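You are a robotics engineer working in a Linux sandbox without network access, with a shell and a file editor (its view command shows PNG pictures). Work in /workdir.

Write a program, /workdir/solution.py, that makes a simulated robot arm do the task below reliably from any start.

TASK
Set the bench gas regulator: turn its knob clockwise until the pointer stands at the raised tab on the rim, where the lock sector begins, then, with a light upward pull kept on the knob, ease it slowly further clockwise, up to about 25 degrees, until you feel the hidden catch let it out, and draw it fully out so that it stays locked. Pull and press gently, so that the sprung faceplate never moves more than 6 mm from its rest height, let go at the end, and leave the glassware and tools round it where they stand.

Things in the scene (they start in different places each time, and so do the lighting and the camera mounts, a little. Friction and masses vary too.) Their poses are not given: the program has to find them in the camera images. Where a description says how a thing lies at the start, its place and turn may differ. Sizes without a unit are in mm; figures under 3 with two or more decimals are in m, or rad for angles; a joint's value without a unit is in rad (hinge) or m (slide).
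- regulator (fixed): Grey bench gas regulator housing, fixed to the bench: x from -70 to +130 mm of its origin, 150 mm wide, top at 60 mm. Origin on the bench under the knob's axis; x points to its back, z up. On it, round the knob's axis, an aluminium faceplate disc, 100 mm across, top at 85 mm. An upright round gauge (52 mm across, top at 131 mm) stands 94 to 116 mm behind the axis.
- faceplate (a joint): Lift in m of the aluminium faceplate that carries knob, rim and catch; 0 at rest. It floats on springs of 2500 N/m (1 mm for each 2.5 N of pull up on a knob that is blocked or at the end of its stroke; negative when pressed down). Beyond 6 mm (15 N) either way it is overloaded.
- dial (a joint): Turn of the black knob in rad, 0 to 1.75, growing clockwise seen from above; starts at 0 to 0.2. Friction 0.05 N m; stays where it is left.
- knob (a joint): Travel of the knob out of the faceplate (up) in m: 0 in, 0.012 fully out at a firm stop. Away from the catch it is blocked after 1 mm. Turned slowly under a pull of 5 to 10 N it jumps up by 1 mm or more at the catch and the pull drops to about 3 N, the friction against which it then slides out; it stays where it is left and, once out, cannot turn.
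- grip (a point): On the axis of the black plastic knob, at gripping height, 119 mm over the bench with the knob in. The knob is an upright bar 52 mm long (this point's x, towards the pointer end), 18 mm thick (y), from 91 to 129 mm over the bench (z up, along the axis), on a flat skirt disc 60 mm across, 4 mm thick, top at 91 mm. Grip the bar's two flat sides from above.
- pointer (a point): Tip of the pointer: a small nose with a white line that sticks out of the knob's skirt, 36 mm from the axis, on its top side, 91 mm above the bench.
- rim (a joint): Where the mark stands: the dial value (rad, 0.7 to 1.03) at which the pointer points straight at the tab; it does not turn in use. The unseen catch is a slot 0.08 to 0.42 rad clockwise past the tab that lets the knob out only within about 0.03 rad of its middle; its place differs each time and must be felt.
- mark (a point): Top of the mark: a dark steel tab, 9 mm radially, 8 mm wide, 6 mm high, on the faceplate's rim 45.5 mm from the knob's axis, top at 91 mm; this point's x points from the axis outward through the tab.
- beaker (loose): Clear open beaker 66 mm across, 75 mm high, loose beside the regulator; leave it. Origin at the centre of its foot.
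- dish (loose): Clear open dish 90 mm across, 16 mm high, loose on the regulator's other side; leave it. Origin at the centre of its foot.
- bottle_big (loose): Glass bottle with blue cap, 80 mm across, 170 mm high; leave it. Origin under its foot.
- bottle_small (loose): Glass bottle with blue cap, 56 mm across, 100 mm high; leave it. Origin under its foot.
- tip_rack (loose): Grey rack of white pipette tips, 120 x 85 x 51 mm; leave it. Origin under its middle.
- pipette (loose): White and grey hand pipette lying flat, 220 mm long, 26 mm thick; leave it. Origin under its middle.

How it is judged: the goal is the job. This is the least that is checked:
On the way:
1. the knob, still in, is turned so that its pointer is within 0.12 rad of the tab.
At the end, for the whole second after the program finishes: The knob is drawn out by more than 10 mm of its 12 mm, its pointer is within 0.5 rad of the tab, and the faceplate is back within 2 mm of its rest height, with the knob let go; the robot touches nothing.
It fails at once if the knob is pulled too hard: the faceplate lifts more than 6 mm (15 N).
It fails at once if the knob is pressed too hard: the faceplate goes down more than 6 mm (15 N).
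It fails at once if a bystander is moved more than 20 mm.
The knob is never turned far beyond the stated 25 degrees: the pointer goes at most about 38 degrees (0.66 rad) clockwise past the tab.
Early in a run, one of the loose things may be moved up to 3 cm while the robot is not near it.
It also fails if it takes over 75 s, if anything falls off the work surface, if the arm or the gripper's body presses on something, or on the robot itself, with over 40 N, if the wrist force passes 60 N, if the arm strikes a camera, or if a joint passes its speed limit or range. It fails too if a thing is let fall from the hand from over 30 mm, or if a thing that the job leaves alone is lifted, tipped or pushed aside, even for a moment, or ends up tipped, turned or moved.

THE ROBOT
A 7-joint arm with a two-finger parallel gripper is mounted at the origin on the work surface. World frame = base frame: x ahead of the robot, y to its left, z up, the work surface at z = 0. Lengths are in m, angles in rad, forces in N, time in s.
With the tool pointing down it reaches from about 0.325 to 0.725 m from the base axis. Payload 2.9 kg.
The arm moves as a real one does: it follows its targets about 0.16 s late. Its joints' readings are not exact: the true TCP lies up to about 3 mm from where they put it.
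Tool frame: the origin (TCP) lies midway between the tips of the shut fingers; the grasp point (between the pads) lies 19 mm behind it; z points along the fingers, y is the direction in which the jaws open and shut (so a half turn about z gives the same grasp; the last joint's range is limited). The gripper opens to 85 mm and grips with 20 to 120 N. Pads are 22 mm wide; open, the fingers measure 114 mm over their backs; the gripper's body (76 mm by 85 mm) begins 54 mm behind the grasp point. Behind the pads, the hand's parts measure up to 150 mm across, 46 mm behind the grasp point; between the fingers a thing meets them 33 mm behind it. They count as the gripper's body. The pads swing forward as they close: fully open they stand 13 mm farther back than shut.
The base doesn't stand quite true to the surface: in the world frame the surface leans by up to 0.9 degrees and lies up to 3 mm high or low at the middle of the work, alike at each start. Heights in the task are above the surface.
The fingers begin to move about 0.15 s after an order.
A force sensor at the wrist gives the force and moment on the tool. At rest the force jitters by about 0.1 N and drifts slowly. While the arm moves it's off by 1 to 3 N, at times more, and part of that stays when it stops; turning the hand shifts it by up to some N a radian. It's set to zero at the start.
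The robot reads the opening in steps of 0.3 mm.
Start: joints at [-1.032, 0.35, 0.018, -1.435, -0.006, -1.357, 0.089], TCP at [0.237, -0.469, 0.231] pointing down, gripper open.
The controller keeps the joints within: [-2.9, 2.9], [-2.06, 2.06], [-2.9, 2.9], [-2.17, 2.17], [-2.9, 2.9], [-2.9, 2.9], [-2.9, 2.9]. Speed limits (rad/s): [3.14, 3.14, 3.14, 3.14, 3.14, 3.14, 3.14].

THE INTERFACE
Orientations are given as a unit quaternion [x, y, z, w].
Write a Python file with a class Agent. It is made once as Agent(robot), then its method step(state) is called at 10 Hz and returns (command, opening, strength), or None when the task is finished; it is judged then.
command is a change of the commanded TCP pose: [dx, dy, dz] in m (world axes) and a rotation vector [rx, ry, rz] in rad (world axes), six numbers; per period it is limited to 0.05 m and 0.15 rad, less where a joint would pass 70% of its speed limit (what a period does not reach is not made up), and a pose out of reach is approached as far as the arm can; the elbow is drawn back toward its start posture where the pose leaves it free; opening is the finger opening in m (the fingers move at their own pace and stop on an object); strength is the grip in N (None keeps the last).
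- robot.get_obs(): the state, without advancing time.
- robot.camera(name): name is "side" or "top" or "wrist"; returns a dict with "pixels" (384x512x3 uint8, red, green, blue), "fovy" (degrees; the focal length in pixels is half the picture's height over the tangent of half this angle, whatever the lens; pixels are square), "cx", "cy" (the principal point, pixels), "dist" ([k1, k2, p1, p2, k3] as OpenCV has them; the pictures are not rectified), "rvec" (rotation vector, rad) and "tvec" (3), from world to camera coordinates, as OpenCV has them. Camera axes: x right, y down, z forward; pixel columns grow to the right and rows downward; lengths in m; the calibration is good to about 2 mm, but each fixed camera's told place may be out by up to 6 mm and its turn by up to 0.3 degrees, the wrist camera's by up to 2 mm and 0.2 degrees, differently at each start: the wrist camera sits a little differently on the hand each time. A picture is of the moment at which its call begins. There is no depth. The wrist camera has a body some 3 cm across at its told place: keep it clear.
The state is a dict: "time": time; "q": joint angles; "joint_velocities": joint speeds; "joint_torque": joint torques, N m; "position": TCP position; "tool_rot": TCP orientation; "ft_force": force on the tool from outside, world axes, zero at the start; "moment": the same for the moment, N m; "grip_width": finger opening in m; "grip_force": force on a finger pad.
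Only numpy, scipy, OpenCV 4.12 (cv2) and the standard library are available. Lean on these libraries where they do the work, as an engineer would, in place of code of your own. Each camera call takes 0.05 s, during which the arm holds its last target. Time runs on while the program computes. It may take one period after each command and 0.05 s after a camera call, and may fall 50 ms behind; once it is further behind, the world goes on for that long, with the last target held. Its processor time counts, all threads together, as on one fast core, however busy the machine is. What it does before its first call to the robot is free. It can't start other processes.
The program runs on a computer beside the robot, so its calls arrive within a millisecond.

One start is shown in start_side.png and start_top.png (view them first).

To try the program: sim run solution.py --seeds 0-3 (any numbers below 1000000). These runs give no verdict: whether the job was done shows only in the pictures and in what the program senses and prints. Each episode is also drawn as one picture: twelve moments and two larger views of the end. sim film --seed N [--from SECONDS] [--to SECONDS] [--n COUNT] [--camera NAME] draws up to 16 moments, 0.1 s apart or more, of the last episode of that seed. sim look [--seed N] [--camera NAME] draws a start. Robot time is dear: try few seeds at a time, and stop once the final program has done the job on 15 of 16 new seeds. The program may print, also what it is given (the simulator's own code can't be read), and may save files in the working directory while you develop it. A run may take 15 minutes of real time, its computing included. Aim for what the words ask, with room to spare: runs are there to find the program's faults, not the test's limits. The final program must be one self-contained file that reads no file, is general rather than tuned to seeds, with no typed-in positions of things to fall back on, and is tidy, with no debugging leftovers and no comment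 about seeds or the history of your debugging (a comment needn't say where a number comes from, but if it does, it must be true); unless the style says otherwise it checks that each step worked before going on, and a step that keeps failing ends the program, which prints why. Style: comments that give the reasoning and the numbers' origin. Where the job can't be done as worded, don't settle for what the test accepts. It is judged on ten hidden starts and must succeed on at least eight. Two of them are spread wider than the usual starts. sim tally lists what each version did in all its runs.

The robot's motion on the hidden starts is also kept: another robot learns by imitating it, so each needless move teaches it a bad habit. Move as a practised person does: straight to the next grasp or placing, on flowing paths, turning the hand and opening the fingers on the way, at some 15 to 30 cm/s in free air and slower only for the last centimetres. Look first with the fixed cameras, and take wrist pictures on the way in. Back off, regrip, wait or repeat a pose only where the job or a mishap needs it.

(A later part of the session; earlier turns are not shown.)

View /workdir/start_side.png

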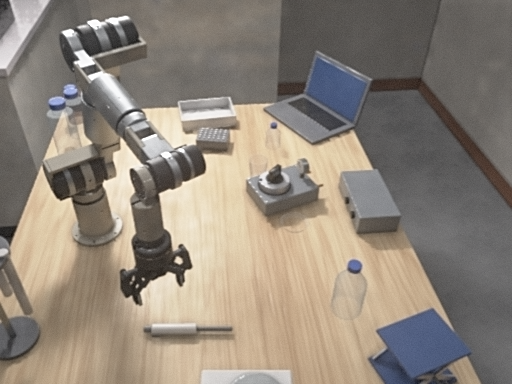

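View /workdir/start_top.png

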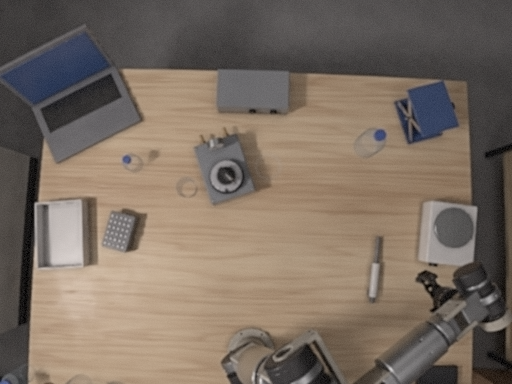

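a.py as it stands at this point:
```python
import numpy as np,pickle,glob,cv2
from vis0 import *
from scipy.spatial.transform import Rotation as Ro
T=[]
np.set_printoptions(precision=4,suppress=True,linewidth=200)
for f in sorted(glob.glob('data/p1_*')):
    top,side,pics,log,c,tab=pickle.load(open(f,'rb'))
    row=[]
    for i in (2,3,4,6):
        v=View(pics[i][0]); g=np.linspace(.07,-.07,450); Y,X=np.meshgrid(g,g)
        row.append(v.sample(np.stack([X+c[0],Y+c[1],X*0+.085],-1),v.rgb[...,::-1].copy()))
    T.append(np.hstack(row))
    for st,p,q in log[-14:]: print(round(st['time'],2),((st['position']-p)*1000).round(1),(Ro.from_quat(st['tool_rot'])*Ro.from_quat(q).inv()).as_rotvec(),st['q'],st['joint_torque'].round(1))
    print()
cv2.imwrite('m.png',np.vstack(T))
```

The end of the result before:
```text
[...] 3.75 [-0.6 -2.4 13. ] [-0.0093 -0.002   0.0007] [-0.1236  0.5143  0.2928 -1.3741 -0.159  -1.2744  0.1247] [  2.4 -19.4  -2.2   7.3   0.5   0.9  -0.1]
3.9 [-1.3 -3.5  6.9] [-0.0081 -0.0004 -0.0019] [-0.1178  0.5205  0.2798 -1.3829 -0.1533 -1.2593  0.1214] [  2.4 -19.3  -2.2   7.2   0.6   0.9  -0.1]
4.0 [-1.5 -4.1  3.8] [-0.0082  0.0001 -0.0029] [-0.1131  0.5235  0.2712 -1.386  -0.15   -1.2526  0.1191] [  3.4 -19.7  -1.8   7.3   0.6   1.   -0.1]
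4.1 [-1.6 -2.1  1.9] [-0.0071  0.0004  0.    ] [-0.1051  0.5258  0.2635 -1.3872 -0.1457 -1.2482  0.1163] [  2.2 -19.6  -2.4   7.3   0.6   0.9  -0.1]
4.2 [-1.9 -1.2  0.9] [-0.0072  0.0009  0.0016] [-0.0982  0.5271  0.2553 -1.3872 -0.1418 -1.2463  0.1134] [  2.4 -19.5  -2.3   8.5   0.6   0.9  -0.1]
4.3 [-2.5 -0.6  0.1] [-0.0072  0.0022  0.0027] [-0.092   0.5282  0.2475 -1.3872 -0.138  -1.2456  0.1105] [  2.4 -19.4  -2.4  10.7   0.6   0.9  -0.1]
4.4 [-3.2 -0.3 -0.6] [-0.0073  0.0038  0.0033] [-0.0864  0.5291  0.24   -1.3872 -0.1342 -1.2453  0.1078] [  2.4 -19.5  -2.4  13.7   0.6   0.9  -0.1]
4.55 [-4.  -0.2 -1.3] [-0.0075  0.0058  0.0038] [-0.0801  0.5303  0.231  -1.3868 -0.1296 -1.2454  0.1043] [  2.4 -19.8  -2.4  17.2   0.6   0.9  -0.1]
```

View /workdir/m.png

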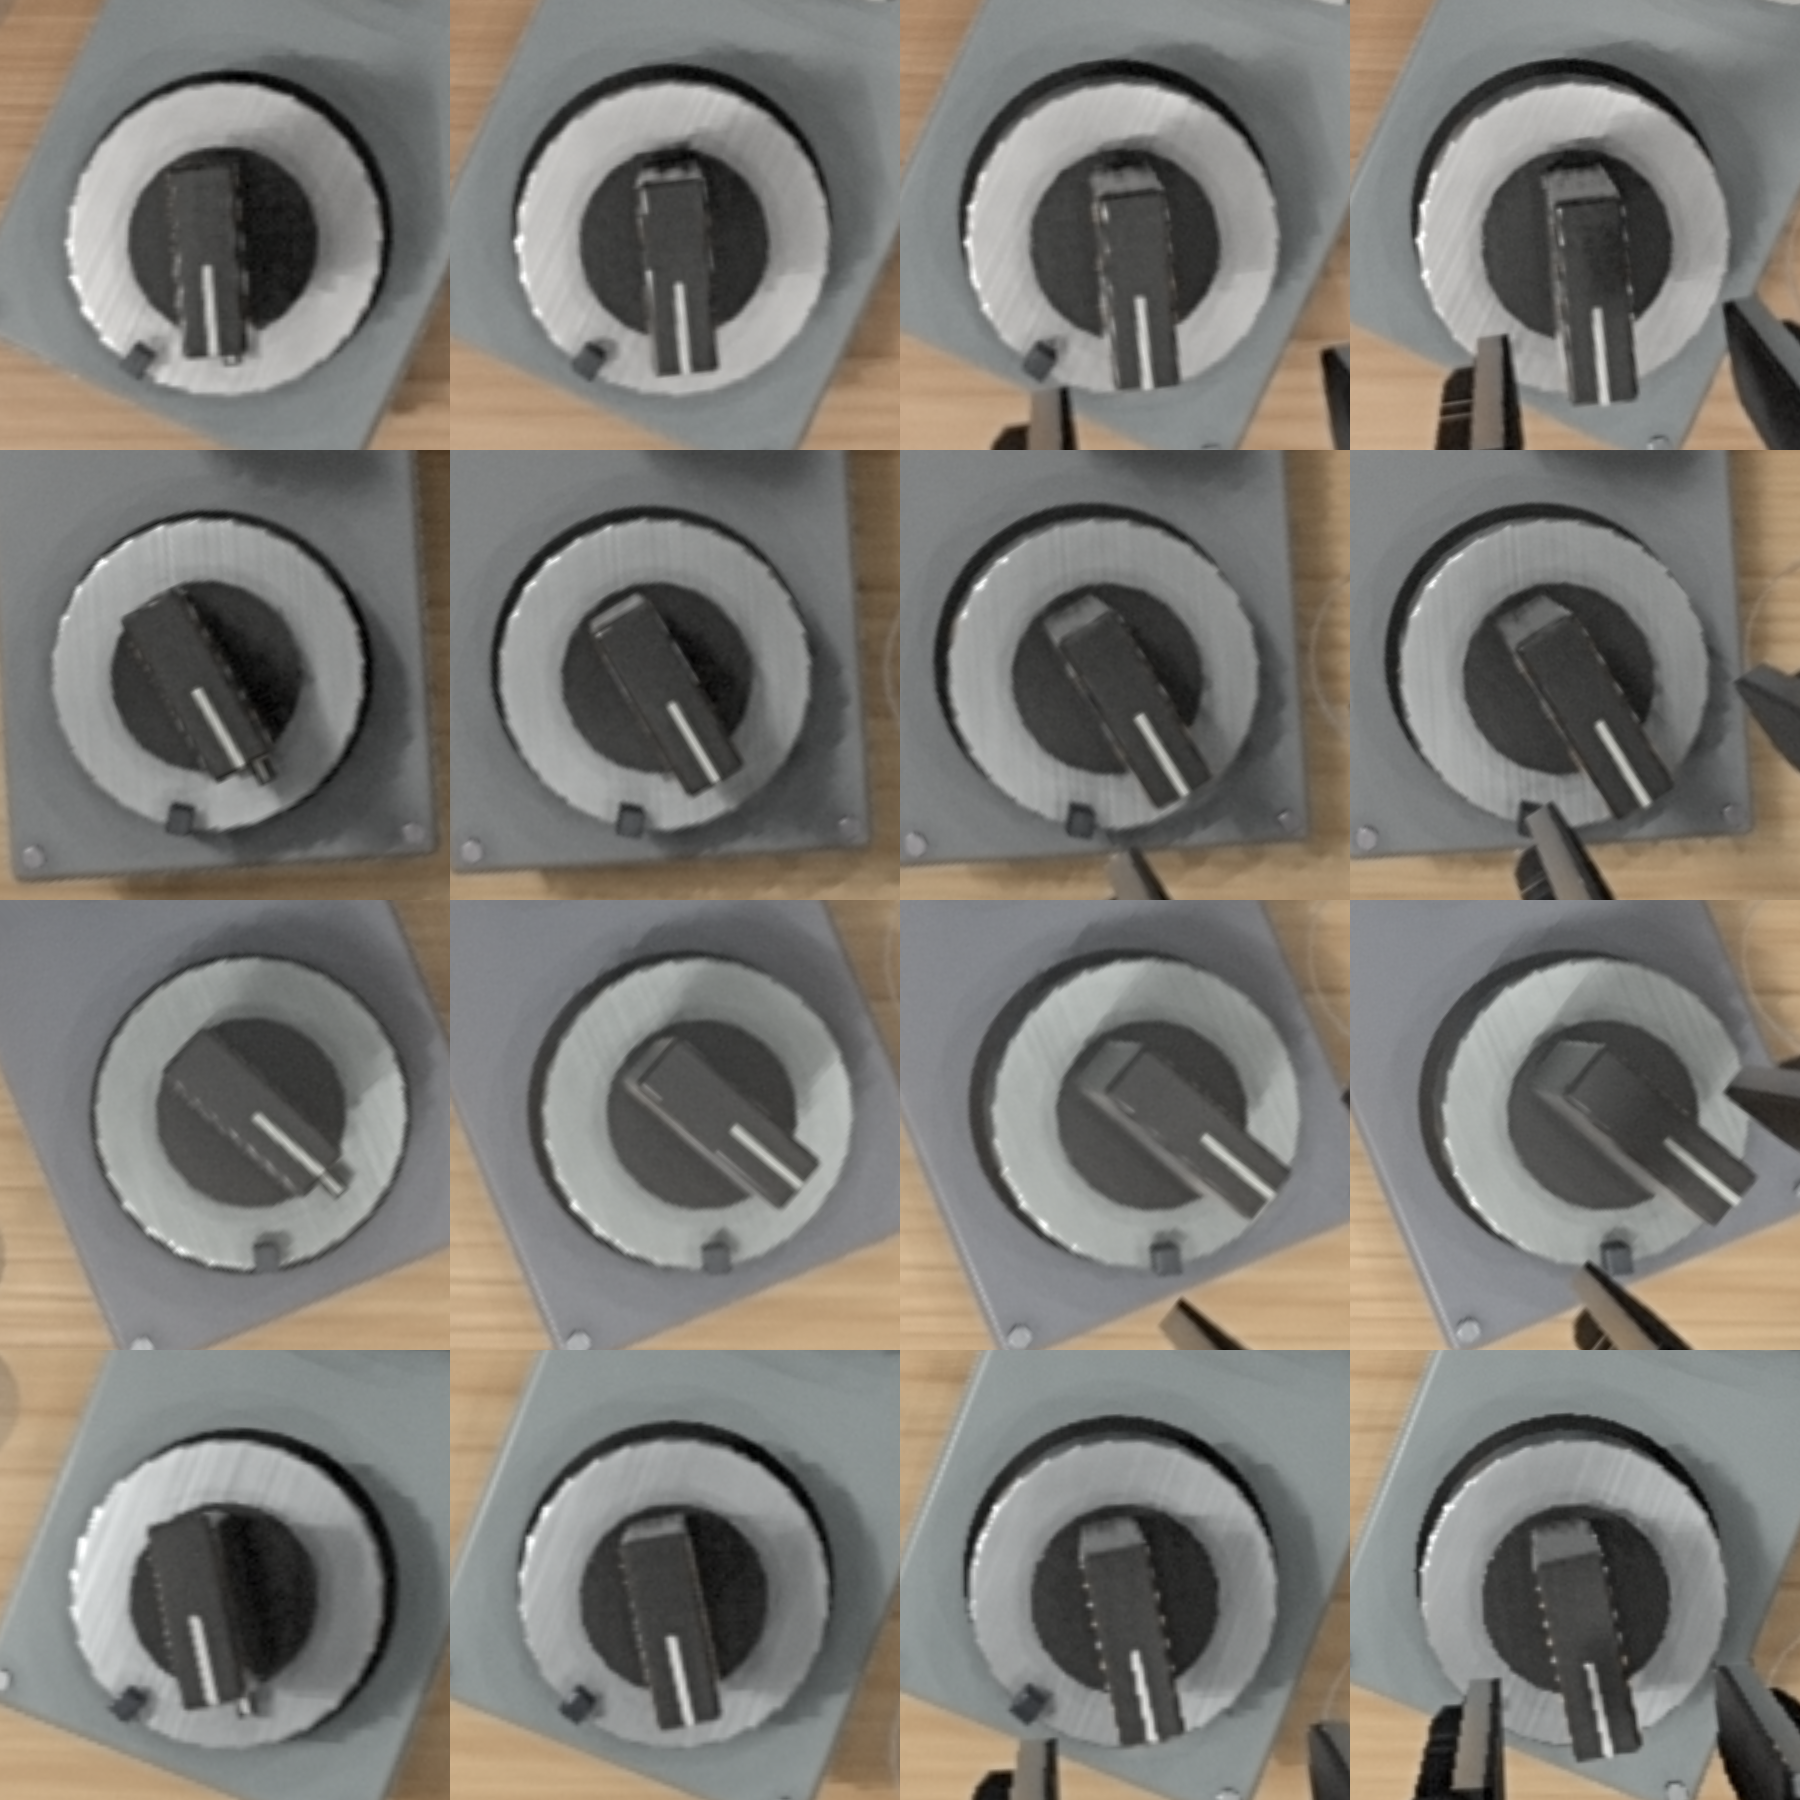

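```bash
cd /workdir; cat > solution.py <<'E'
"""Set the bench gas regulator: turn the knob to the tab, feel for the catch, draw it out.

The top camera finds the faceplate. Wrist pictures taken on the way in give the knob's axis,
the pointer and the tab. Once the bar is gripped the hand's yaw is the knob's yaw, and the
hand's position is steered by the wrist force.

Lengths are in m, angles in rad, forces in N. Yaw is counter-clockwise seen from above, so
turning the knob clockwise lowers it.
"""
import cv2
import numpy as np
from scipy import ndimage, optimize
from scipy.spatial.transform import Rotation

DT = 0.1
UP = np.array([0.0, 0.0, 1.0])

# The regulator, from the task's description. Heights other than PLATE_Z are over the faceplate.
PLATE_Z = 0.085
PLATE_R = 0.050
SKIRT_R, SKIRT_LOW, SKIRT_TOP = 0.030, 0.002, 0.006
BAR_TOP, BAR_THICK = 0.044, 0.018
TAB_R, TAB_WIDTH, TAB_HEIGHT = 0.0455, 0.008, 0.006
TURN_RANGE = (0.5, 1.03)    # pointer to tab: the tab at 0.7..1.03 less the dial's start, 0..0.2
SEARCH_END = 0.46           # the catch's middle is at most 0.42 past the tab; 0.04 for our error
STROKE = 0.011              # 12 mm, less the 1 mm that the knob has even when blocked
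SPRING = 2500.0

# The grasp. The TCP is 19 mm ahead of the grasp point, which belongs 34 mm over the faceplate;
# 3 mm more keeps the finger tips 12 mm clear of the skirt.
GRASP_HEIGHT = 0.018
OPENING = 0.045             # 13 mm of room on each side of the bar
GRIP = 50.0                 # holds the pull even at a friction coefficient of 0.15

PULL = 7.5                  # middle of the stated 5 to 10 N, half the overload
PULL_LET_OUT = 5.3          # halfway from PULL to the 3 N at which the freed knob slides
PULL_LIMIT = 12.0           # 4.8 mm of the faceplate's 6


class Failure(Exception):
    """A step did not work; the message says which and why."""


def wrap(angle):
    return (angle + np.pi) % (2 * np.pi) - np.pi


def heading(yaw):
    """Level unit vectors for any array of yaws."""
    yaw = np.asarray(yaw)
    return np.stack([np.cos(yaw), np.sin(yaw), np.zeros_like(yaw)], -1)


def pointing_down(yaw):
    return Rotation.from_euler("xz", [np.pi, yaw])


def smoothstep(u):
    u = np.clip(u, 0.0, 1.0)
    return u * u * (3 - 2 * u)


def limited(vector, length):
    return vector * min(1.0, length / max(np.linalg.norm(vector), 1e-12))


# ---------------------------------------------------------------------------------- seeing

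class View:
    """One calibrated picture that can be read at world points."""

    def __init__(self, shot):
        grey = cv2.cvtColor(shot["pixels"], cv2.COLOR_RGB2GRAY).astype(np.float32)
        # In the logarithm an edge has the same contrast in light and in shadow.
        self.image = np.log(grey + 10)
        self.focal = grey.shape[0] / 2 / np.tan(np.radians(shot["fovy"]) / 2)
        self.principal = np.array([shot["cx"], shot["cy"]])
        self.dist = shot["dist"]
        self.rot = Rotation.from_rotvec(shot["rvec"]).as_matrix()
        self.eye = -self.rot.T @ shot["tvec"]

    def read(self, points):
        """Log brightness at a 2-D array of world points.

        OpenCV's lens model is written out because cv2.projectPoints also works out Jacobians,
        which for a whole bench takes longer than a control period.
        """
        x, y, z = np.moveaxis((points - self.eye) @ self.rot.T, -1, 0)
        x, y = x / z, y / z
        k1, k2, p1, p2, k3 = self.dist
        r2 = x * x + y * y
        radial = 1 + r2 * (k1 + r2 * (k2 + r2 * k3))
        u = x * radial + 2 * p1 * x * y + p2 * (r2 + 2 * x * x)
        v = y * radial + 2 * p2 * x * y + p1 * (r2 + 2 * y * y)
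        pixels = np.stack([u, v], -1) * self.focal + self.principal
        return cv2.remap(self.image, pixels.astype(np.float32), None, cv2.INTER_LINEAR,
                         borderMode=cv2.BORDER_REPLICATE)


def find_faceplate(view):
    """Centre of the faceplate's top in the top picture, or None.

    The arm's whole reach is mapped at the faceplate's height and matched against a dark disc
    in a bright ring on a grey ground.
    """
    cell, half = 0.002, 28
    x, y = np.meshgrid(np.arange(0.25, 0.80, cell), np.arange(-0.55, 0.55, cell), indexing="ij")
    bench = view.read(np.stack([x, y, np.full_like(x, PLATE_Z)], -1))
    r = np.hypot(*np.mgrid[-half:half + 1, -half:half + 1]) * cell
    pattern = np.select([r < SKIRT_R, r < PLATE_R], [0.0, 1.0], 0.25).astype(np.float32)
    score = cv2.matchTemplate(bench, cv2.GaussianBlur(pattern, (0, 0), 1), cv2.TM_CCOEFF_NORMED)
    _, best, _, (j, i) = cv2.minMaxLoc(score)
    if best < 0.48:         # the faceplate scored over 0.6 in sample pictures, clutter under 0.45
        return None
    return np.array([x[i + half, j + half], y[i + half, j + half], PLATE_Z])


def fit_faceplate(view, centre):
    """Refine the centre in a wrist picture from the edges of faceplate and skirt, or None.

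    The circles' known sizes give the distance, so the height is measured too.
    """
    out = heading(np.linspace(0, 2 * np.pi, 90, endpoint=False))
    radius = np.repeat([PLATE_R, SKIRT_R], len(out))
    outward = np.vstack([out, out])
    brightens = np.repeat([-1.0, 1.0], len(out))    # going outward across the edge
    for reach in (0.012, 0.003):                    # first the top camera's error, then our own
        # On the camera's side the skirt's outline is its lower edge, elsewhere its upper one.
        near = out @ (view.eye - centre) > SKIRT_R
        height = np.r_[np.zeros(len(out)), np.where(near, SKIRT_LOW, SKIRT_TOP)]
        offsets = np.arange(-reach, reach, 0.00025)
        points = (centre + height[:, None, None] * UP
                  + (radius[:, None] + offsets)[..., None] * outward[:, None])
        slope = ndimage.gaussian_filter1d(view.read(points), 2, axis=1, order=1, mode="nearest")
        rays = points[np.arange(len(points)), (slope * brightens[:, None]).argmax(1)] - view.eye

        def misfit(c):
            hits = view.eye + rays * ((c[2] + height - view.eye[2]) / rays[:, 2])[:, None]
            return np.linalg.norm(hits[:, :2] - c[:2], axis=1) - radius

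        # Robust losses drop the spokes that hit the bar, the tab or a finger.
        for loss in ("soft_l1", "cauchy"):
            centre = optimize.least_squares(misfit, centre, loss=loss, f_scale=0.0005,
                                            x_scale=0.001, ftol=1e-4, gtol=None, max_nfev=20).x
    on_edge = np.mean(np.abs(misfit(centre)) < 0.001)
    return centre if on_edge > 0.55 and abs(centre[2] - PLATE_Z) < 0.015 else None


def find_pointer(view, centre):
    """Yaw of the white line along the pointer's half of the bar's top, or None."""
    along = np.linspace(0.007, 0.023, 12)
    across = np.arange(-0.006, 0.00601, 0.0005)
    yaws = np.arange(0, 2 * np.pi, 0.06)
    for _ in range(2):      # all round, then finely about the best
        points = (centre + BAR_TOP * UP
                  + along[:, None, None] * heading(yaws)[:, None, None]
                  + across[:, None] * heading(yaws + np.pi / 2)[:, None, None])
        strip = view.read(points.reshape(len(yaws), -1, 3)).reshape(points.shape[:3])
        # The line is brighter than the black 2.5 mm to either side of it, all the way along.
        ridge = (strip[..., 5:-5] - np.maximum(strip[..., :-10], strip[..., 10:])).mean(1).max(1)
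        yaw = yaws[ridge.argmax()]
        yaws = yaw + np.arange(-0.1, 0.1, 0.005)
    return yaw if ridge.max() > 0.25 else None


def find_tab(view, centre, yaws):
    """Yaw, among evenly spaced `yaws`, of the dark notch that the tab makes in the ring, or None."""
    half = TAB_WIDTH / 2 / TAB_R
    radii = TAB_R + np.linspace(-0.003, 0.002, 6)

    def ring(shift):
        # At half the tab's height its outline is centred whichever way it is seen from.
        points = centre + TAB_HEIGHT / 2 * UP + radii[:, None, None] * heading(yaws + shift)
        return view.read(points).mean(0)

    inside = np.mean([ring(s * half) for s in (-0.7, -0.35, 0, 0.35, 0.7)], 0)
    left, right = ring(1.7 * half), ring(-1.7 * half)
    # Bright on both sides tells the tab from the edge of a shadow or of the bar.
    depth = np.minimum(left, right) - inside
    if depth.max() < 0.08:
        return None
    weight = np.maximum(depth - 0.6 * depth.max(), 0)
    turn = wrap(yaws - yaws[depth.argmax()])
    return yaws[depth.argmax()] + np.average(turn, weights=weight * (np.abs(turn) < 2 * half))


def survey(view, centre):
    """(centre, pointer's yaw, tab's yaw) from one wrist picture; what is not seen is None."""
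    centre = fit_faceplate(view, centre)
    pointer = None if centre is None else find_pointer(view, centre)
    if pointer is None:
        return centre, None, None
    turns = np.arange(TURN_RANGE[0] - 0.15, TURN_RANGE[1] + 0.15, 0.005)
    return centre, pointer, find_tab(view, centre, pointer - turns)
E
cat > a.py <<'E'
import numpy as np,pickle,glob,cv2,time
from solution import *
np.set_printoptions(precision=4,suppress=True,linewidth=200)
for f in sorted(glob.glob('data/p1_*')):
    top,side,pics,log,c,tab=pickle.load(open(f,'rb'))
    t=time.process_time();v=View(top); c=find_faceplate(v); print(f,c,find_tab(v,c,np.arange(0,6.283,.02)),time.process_time()-t, log[-1][0]['ft_force'])
    for p,st in pics:
        t=time.process_time();r=survey(View(p),c); print('  ',st['position'],r,round(time.process_time()-t,3))
E
OMP_NUM_THREADS=1 OPENBLAS_NUM_THREADS=1 python3 a.py
```

```text
data/p1_0.528_-0.142.pkl [ 0.528 -0.142  0.085] 2.5130172933286343 0.015923354 [-0.48   -0.0462 -0.1412]
   [ 0.411  -0.2703  0.2316] (array([ 0.5244, -0.1393,  0.078 ]), np.float64(3.23), np.float64(2.5316624623802317)) 0.01
   [ 0.4514 -0.2266  0.2316] (array([ 0.5232, -0.1412,  0.079 ]), np.float64(3.2199999999999998), np.float64(2.5313171777084875)) 0.008
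   [ 0.4844 -0.189   0.2265] (array([ 0.5228, -0.1414,  0.0781]), np.float64(3.2199999999999998), np.float64(2.538929534098646)) 0.009
   [ 0.5117 -0.1577  0.209 ] (array([ 0.5224, -0.1416,  0.0783]), np.float64(3.195), np.float64(2.5456075043217763)) 0.008
   [ 0.5269 -0.1439  0.1868] (array([ 0.521 , -0.1422,  0.0765]), np.float64(3.235), np.float64(2.5345270706616416)) 0.008
   [ 0.5262 -0.1449  0.1635] (array([ 0.5209, -0.1425,  0.0769]), np.float64(3.23), np.float64(2.7126179669875206)) 0.008
   [ 0.525  -0.142   0.1496] (array([ 0.5209, -0.1427,  0.0773]), np.float64(3.2399999999999998), np.float64(2.6218896350362804)) 0.008
data/p1_0.532_-0.014.pkl [ 0.532 -0.014  0.085] 2.9587293109896144 0.013574274999999969 [-0.5494 -0.1211 -0.0416]
   [ 0.4139 -0.1932  0.232 ] (array([ 0.5342, -0.0051,  0.0759]), np.float64(3.6849999999999996), np.float64(2.9804445357994576)) 0.009
   [ 0.4512 -0.1342  0.232 ] (array([ 0.5326, -0.0071,  0.0765]), np.float64(3.67), np.float64(2.972786650278186)) 0.009
   [ 0.4885 -0.0768  0.2269] (array([ 0.5315, -0.0082,  0.0772]), np.float64(3.6799999999999997), np.float64(2.9744714514706887)) 0.008
   [ 0.5149 -0.0395  0.209 ] (array([ 0.5307, -0.0085,  0.0762]), np.float64(3.6799999999999997), np.float64(2.9829241745937765)) 0.008
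   [ 0.5305 -0.016   0.1867] (array([ 0.53  , -0.0092,  0.0758]), np.float64(3.69), np.float64(2.9754059859374773)) 0.008
   [ 0.5313 -0.0153  0.1637] (array([ 0.5298, -0.0096,  0.0757]), np.float64(3.69), np.float64(2.9663281414346145)) 0.008
   [ 0.5284 -0.0145  0.1492] (array([ 0.53  , -0.0097,  0.0763]), np.float64(3.695), np.float64(2.9019673113692463)) 0.009
data/p1_0.532_0.026.pkl [0.532 0.026 0.085] 3.272646660424771 0.012239975000000014 [ 0.1247  0.6264 -0.0505]
   [ 0.4138 -0.1691  0.2325] (array([0.5385, 0.0191, 0.0798]), np.float64(3.9899999999999998), np.float64(3.274176612666788)) 0.009
   [ 0.4514 -0.1038  0.2324] (array([0.5369, 0.0189, 0.0765]), np.float64(3.9799999999999995), np.float64(3.2761760753570406)) 0.009
   [ 0.4877 -0.0423  0.2274] (array([0.5356, 0.0179, 0.0756]), np.float64(4.005), np.float64(3.2828044468638145)) 0.009
   [ 0.5146 -0.0003  0.2093] (array([0.5349, 0.017 , 0.0749]), np.float64(4.02), np.float64(3.2791672254653443)) 0.008
   [0.5295 0.0249 0.1861] (array([0.5343, 0.0159, 0.074 ]), np.float64(3.9899999999999998), np.float64(3.2571882238395884)) 0.008
   [0.5315 0.0246 0.1639] (array([0.5342, 0.0156, 0.0745]), np.float64(3.9949999999999997), np.float64(3.259122514891667)) 0.008
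   [0.5282 0.0252 0.1491] (array([0.5344, 0.0156, 0.0753]), np.float64(3.99), np.float64(3.25694680162622)) 0.008
data/p1_0.596_-0.004.pkl [ 0.598 -0.004  0.085] 2.449624833794715 0.01166676600000005 [0.0119 0.1094 0.158 ]
   [ 0.4511 -0.1867  0.2324] (array([0.5918, 0.0009, 0.0739]), None, None) 0.008
   [ 0.4999 -0.1233  0.2327] (array([ 0.5898, -0.0017,  0.0747]), np.float64(3.3649999999999998), np.float64(2.4294510884462652)) 0.008
   [ 0.5443 -0.0694  0.2272] (array([ 0.5888, -0.0029,  0.0747]), np.float64(3.3449999999999998), np.float64(2.4403200992456804)) 0.009
   [ 0.5753 -0.0256  0.2091] (array([ 0.588 , -0.0037,  0.075 ]), np.float64(3.35), np.float64(2.4519750569578194)) 0.008
   [ 0.5923 -0.0071  0.1853] (array([ 0.5864, -0.0043,  0.0736]), np.float64(3.335), np.float64(2.431554996684211)) 0.008
   [ 0.5954 -0.0064  0.1641] (array([ 0.5862, -0.0045,  0.0738]), np.float64(3.3649999999999998), np.float64(2.5736871170967994)) 0.008
   [ 0.5928 -0.0043  0.1494] (array([ 0.5862, -0.0048,  0.0743]), np.float64(3.36), np.float64(2.5181695462197715)) 0.008
```

```bash
cd /workdir; cat > a.py <<'E'
import numpy as np,pickle,glob,cv2,time
from solution import *
np.set_printoptions(precision=4,suppress=True,linewidth=200)
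for f in sorted(glob.glob('data/p1_*')):
    top,side,pics,log,c,tab=pickle.load(open(f,'rb'))
    v=View(top); c0=find_faceplate(v)
    A=np.zeros((3,3));b=np.zeros(3);L=[]
    for p,st in pics[1:]:
        v=View(p);c=fit_faceplate(v,c0);d=c-v.eye;L.append((v,c,d));d=d/np.linalg.norm(d);M=np.eye(3)-np.outer(d,d);A+=M;b+=M@v.eye
    X=np.linalg.solve(A,b);print(f,X)
    for v,c,d in L:
        s=(X[2]-v.eye[2])/d[2]; cc=v.eye+d*s
        out=heading(np.linspace(0,6.283,90));res=[]
        for R,h,sg in((.05,0,-1),(.03,.005,1)):
            o=np.arange(-.004,.004,.0001);im=v.read(cc+h*UP+(R+o)[None,:,None]*out[:,None])
            for I in (im,np.exp(im)):
                res.append(R+np.median(o[(sg*ndimage.gaussian_filter1d(I,5,axis=1,order=1,mode='nearest')).argmax(1)]))
        print('  ',round(s,4),(cc-X)*1000,np.array(res)*1000)
E
python3 a.py
```

```text
data/p1_0.528_-0.142.pkl [ 0.5232 -0.1418  0.0827]
   0.9873 [ 0.0976 -0.3499  0.    ] [49.5 49.2 29.5 29.7]
   0.9839 [ 0.2235 -0.0721  0.    ] [49.4 49.1 29.  29.3]
   0.9837 [0.2518 0.3589 0.    ] [49.4 49.  29.  29.3]
   0.9753 [-0.1514  0.2281  0.    ] [49.2  48.85 29.2  29.5 ]
   0.9747 [-0.2259 -0.0481  0.    ] [49.1 48.9 29.2 29.5]
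   0.9745 [-0.2423 -0.1657  0.    ] [49.1 48.8 29.3 29.5]
data/p1_0.532_-0.014.pkl [ 0.5317 -0.0083  0.0817]
   0.9825 [ 0.7846 -0.4411  0.    ] [49.4  49.   29.5  29.85]
   0.9842 [ 0.1876 -0.2612  0.    ] [49.25 48.9  29.6  29.8 ]
   0.9798 [-0.0731  0.3197  0.    ] [49.2 48.8 29.2 29.4]
   0.9766 [-0.375   0.3202  0.    ] [49.1 48.8 29.3 29.5]
   0.9735 [-0.3192  0.0571  0.    ] [49.  48.8 29.3 29.5]
   0.9744 [-0.2431 -0.0652  0.    ] [49.  48.7 29.4 29.5]
data/p1_0.532_0.026.pkl [0.5356 0.018  0.0816]
   0.9826 [ 0.9334 -0.39   -0.    ] [49.4 49.2 29.6 29.7]
   0.9794 [ 0.12   -0.0878 -0.    ] [49.  48.8 29.4 29.6]
   0.9758 [-0.2033  0.2534 -0.    ] [48.9 48.6 29.3 29.4]
   0.9701 [-0.3125  0.2324 -0.    ] [48.6 48.4 29.4 29.5]
   0.9693 [-0.3075  0.0565 -0.    ] [48.6  48.4  29.35 29.5 ]
   0.9705 [-0.2378 -0.0845 -0.    ] [48.65 48.4  29.4  29.6 ]
data/p1_0.596_-0.004.pkl [ 0.5894 -0.004   0.0816]
   0.977 [ 0.2275 -0.4503  0.    ] [49.3 48.8 29.3 29.5]
   0.9764 [ 0.2759 -0.1349  0.    ] [49.15 48.8  28.9  29.2 ]
   0.9758 [0.2631 0.2662 0.    ] [49.   48.55 28.8  29.1 ]
   0.9683 [-0.2688  0.2137  0.    ] [48.7 48.5 29.1 29.3]
   0.9665 [-0.288   0.1012  0.    ] [48.6 48.3 29.1 29.3]
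   0.9661 [-0.2913 -0.0879  0.    ] [48.7  48.35 29.1  29.3 ]
```

```bash
cd /workdir; python3 - <<'E'
s=open('solution.py').read()
s=s.replace("""    radius = np.repeat([PLATE_R, SKIRT_R], len(out))
""","""    # Triangulating sample pictures put the visible edges 1.0 and 0.7 mm inside the stated radii.
    radius = np.repeat([PLATE_R - 0.001, SKIRT_R - 0.0007], len(out))
""")
s+='''

# ---------------------------------------------------------------------------------- moving

def approach_path(start, grasp):
    """Points of one curve, level at first, that ends in a straight drop on to the bar."""
    mouth = grasp + 0.04 * UP       # the finger tips are still 14 mm over the bar here
    corner = np.r_[grasp[:2], max(start[2], grasp[2] + 0.12)]   # well over the 170 mm bottle
    u = np.linspace(0, 1, 80)[:, None]
    curve = ((1 - u) ** 3 * start + 3 * u * (1 - u) ** 2 * (0.25 * start + 0.75 * corner)
             + 3 * u * u * (1 - u) * corner + u ** 3 * mouth)
    return np.vstack([curve, grasp])


def point_before_end(path, distance):
    to_go = np.r_[0, np.cumsum(np.linalg.norm(np.diff(path[::-1], axis=0), axis=1))]
    return np.array([np.interp(distance, to_go, column) for column in path[::-1].T])


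class Agent:
    """The job is one generator that yields a command per period."""

    def __init__(self, robot):
        self.robot = robot
        self.opening = OPENING
        self.job = self.run()

    def step(self, state):
        self.state = state
        self.position = np.asarray(state["position"])
        self.rotation = Rotation.from_quat(state["tool_rot"])
        x_axis = self.rotation.apply([1, 0, 0])
        self.yaw = np.arctan2(x_axis[1], x_axis[0])
        return next(self.job, None)

    def command(self, position, yaw):
        """The command that takes the target to this pose, tool pointing down."""
        rotation = pointing_down(yaw)
        change = np.r_[position - self.target, (rotation * self.target_rotation.inv()).as_rotvec()]
        self.target, self.target_yaw, self.target_rotation = position, yaw, rotation
        return change, self.opening, GRIP

    def run(self):
        self.target, self.target_yaw, self.target_rotation = self.position, self.yaw, self.rotation
        try:
            yield from self.approach()
            yield from self.grip()
            yield from self.turn_to_tab()
            yield from self.draw_out()
            yield from self.let_go()
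            print("Done: the knob is out and let go.")
        except Failure as failure:
            print(f"Stopped: {failure}.")
            if self.opening < OPENING:
                yield from self.let_go()

    def approach(self):
        top = View(self.robot.camera("top"))
        centre = find_faceplate(top)
        tab = find_tab(top, centre, np.arange(0, 2 * np.pi, 0.02))
        start, start_yaw = self.target, self.target_yaw
        goal = centre + GRASP_HEIGHT * UP
        goal_yaw = wrap(tab + np.mean(TURN_RANGE) + np.pi)
        aim, aim_yaw = goal, goal_yaw
        length = to_go = np.linalg.norm(np.diff(approach_path(start, goal), axis=0), axis=1).sum()
        speed, trim = 0.0, np.zeros(3)
        stations = [0.17, 0.12, 0.09]
        seen = []
        dropping = 0
        while True:
            left = np.linalg.norm(self.position - goal)
            if stations and left < stations[0]:
                stations.pop(0)
                found = survey(View(self.robot.camera("wrist")), centre)
                print(self.position, found)
                if all(f is not None for f in found):
                    seen.append(found)
                    centre = np.mean([f[0] for f in seen], 0)
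                    goal = centre + GRASP_HEIGHT * UP
                    goal_yaw = wrap(np.mean([f[1] for f in seen]) + np.pi)
                    self.tab_yaw = goal_yaw - np.median([wrap(goal_yaw + np.pi - f[2]) for f in seen])
            aim = aim + 0.5 * (goal - aim)
            aim_yaw += np.clip(0.5 * (goal_yaw - aim_yaw), -0.05, 0.05)
            speed = min(speed + 0.05, 0.28, 0.025 + 1.7 * to_go)
            to_go = max(to_go - speed * DT, 0.0)
            dropping += to_go < 0.05
            if dropping > 2:
                trim[:2] += 0.3 * (goal - self.position)[:2]
            if to_go == 0 and abs(self.position[2] - goal[2]) < 0.004:
                break
            yield self.command(point_before_end(approach_path(start, aim), to_go) + trim,
                               start_yaw + (aim_yaw - start_yaw) * smoothstep((length - to_go) / (length - 0.12)))
        print("goal", goal, goal_yaw, self.tab_yaw)

    def grip(self):
        self.opening = 0.0
        rest = []
        for _ in range(3):
            rest.append(self.state["ft_force"])
            yield self.command(self.target, self.target_yaw)
        self.force_zero = np.mean(rest, 0)
        for _ in range(15):
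            yield self.comply(0.0, self.target_yaw)
            if self.state["grip_force"] > 0.6 * GRIP:
                break

    @property
    def force(self):
        return self.state["ft_force"] - self.force_zero

    @property
    def pull(self):
        return -self.force[2]

    def comply(self, pull, yaw):
        step = np.r_[limited(3e-5 * self.force[:2], 0.001), np.clip(8e-5 * (pull - self.pull), -0.001, 0.001)]
        return self.command(self.target + step, yaw)

    def turn_to_tab(self):
        start = self.target_yaw
        count = int((start - self.tab_yaw) / 0.055) + 1
        for k in range(1, count + 1):
            yield self.comply(0.0, start + (self.tab_yaw - start) * smoothstep(k / count))

    def draw_out(self):
        for _ in range(40):
            yield self.comply(PULL, self.target_yaw)
            if self.pull > PULL - 1:
                break
        z0 = self.position[2] - self.pull / SPRING
        for _ in range(150):
            out = self.position[2] - self.pull / SPRING - z0
            if out > STROKE - 0.002 and self.pull > PULL - 1:
                break
            if self.tab_yaw - self.yaw > SEARCH_END:
                raise Failure("no catch")
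            turning = self.pull > PULL_LET_OUT and out < 0.002
            yield self.comply(PULL, self.target_yaw - 0.01 * turning)
        print("out", out, "past", self.tab_yaw - self.yaw)

    def let_go(self):
        for _ in range(30):
            yield self.comply(0.0, self.target_yaw)
            if self.pull < 2:
                break
        self.opening = OPENING
        while self.state["grip_width"] < 0.028:
            yield self.command(self.target, self.target_yaw)
        start = self.target
        for k in range(1, 13):
            yield self.command(start + 0.08 * UP * smoothstep(k / 8), self.target_yaw)
'''
open('solution.py','w').write(s)
E
cat > logwrap.py <<'E'

import pickle as _pk
_Base = Agent
class _Rec:
    def __init__(s, r): s.r=r; s.pics=[]; s.t=0
    def camera(s, n):
        c=s.r.camera(n); s.pics.append((s.t,n,c)); return c
    def get_obs(s): return s.r.get_obs()
class Agent(_Base):
    def __init__(s, r):
        super().__init__(_Rec(r)); s._log=[]
    def step(s, st):
        s.robot.t=st['time']
        o=super().step(st)
        g=s.job; names=[]
        while g is not None and hasattr(g,'gi_code'): names.append(g.gi_code.co_name); g=g.gi_yieldfrom
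        s._log.append(dict(st,target=s.target.copy(),tyaw=s.target_yaw,yaw=s.yaw,phase=names[-1],tab=getattr(s,'tab_yaw',None),zero=getattr(s,'force_zero',None)))
        if o is None:
            s.robot.camera('wrist'); s.robot.camera('side')
            key='%.4f'%s.robot.pics[0][2]['tvec'][0]+'_%.4f'%s.robot.pics[0][2]['tvec'][1]
            _pk.dump((s._log,s.robot.pics),open(f'/workdir/data/run_{key}.pkl','wb')); print('log',key)
        return o
E
cat > plot.py <<'E'
import sys,pickle,numpy as np
np.set_printoptions(precision=1,suppress=True,linewidth=220,floatmode='fixed',sign=' ')
L,P=pickle.load(open(f'data/run_{sys.argv[1]}.pkl','rb'))
t0=float(sys.argv[2]) if len(sys.argv)>2 else 2.5
p0=[l for l in L if l['phase']=='grip'][0]['position']; tab=L[-1]['tab']
for l in L:
    if l['time']>=t0: print('%5.2f %-11s'%(l['time'],l['phase'][:11]),'tgt',(l['target']-p0)*1e3,'pos',(l['position']-p0)*1e3,'past %.3f %.3f'%(tab-l['tyaw'],tab-l['yaw']),'F',l['ft_force'],'M %.2f %.2f %.2f'%tuple(l['moment']),'w %.1f g %.0f'%(l['grip_width']*1e3,l['grip_force']),'tq246',l['joint_torque'][[1,3,5]])
E
cat solution.py logwrap.py > dev.py; sim run dev.py --seeds 0-1
```

```text
seed 0: ran (18.7 s)
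  peaks (forces smoothed over 0.04 s; joint_speed as a share of its limit): {'wrist_N': 10.99, 'joint_speed': 0.24}
  printed:
    [ 0.45874332 -0.21487728  0.22154206] (array([ 0.52349312, -0.14291175,  0.08481744]), np.float64(3.215), np.float64(2.5223236249614596))
    [ 0.49440394 -0.17210572  0.20649001] (array([ 0.52341978, -0.14183843,  0.08319324]), np.float64(3.2449999999999997), np.float64(2.542608159299194))
    [ 0.51806312 -0.14602406  0.18280947] (array([ 0.52283461, -0.14163321,  0.08221337]), np.float64(3.26), np.float64(2.5341276909811703))
    goal [ 0.52324917 -0.1421278   0.10140801] 0.0984073464102071 -0.6074649626086228
    out 0.011074051106638602 past 0.41713473574030746
    Done: the knob is out and let go.
    log -0.0015_0.5097
seed 1: ran (17.6 s)
  peaks (forces smoothed over 0.04 s; joint_speed as a share of its limit): {'wrist_N': 11.98, 'joint_speed': 0.27}
  printed:
    [ 0.47698667 -0.06058033  0.2167641 ] (array([0.53576137, 0.01727152, 0.08142948]), np.float64(3.9749999999999996), np.float64(3.2794962908360814))
    [ 0.50672098 -0.01016719  0.20069455] (array([0.53544207, 0.01791891, 0.08055558]), np.float64(4.015), np.float64(3.285658731436037))
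    [0.51942304 0.00659014 0.18633982] (array([0.53520553, 0.01785521, 0.0800589 ]), np.float64(4.02), np.float64(3.2753582102132546))
    goal [0.53546966 0.01768188 0.09868132] 0.8617406797435407 0.1379036372462883
    out 0.01101231975977049 past 0.29042264778889826
    Done: the knob is out and let go.
    log 0.0197_0.5055
seed 0 drawn, picture: /workdir/pics/film_10_0.png
seed 1 drawn, picture: /workdir/pics/film_10_1.png
2 run
```

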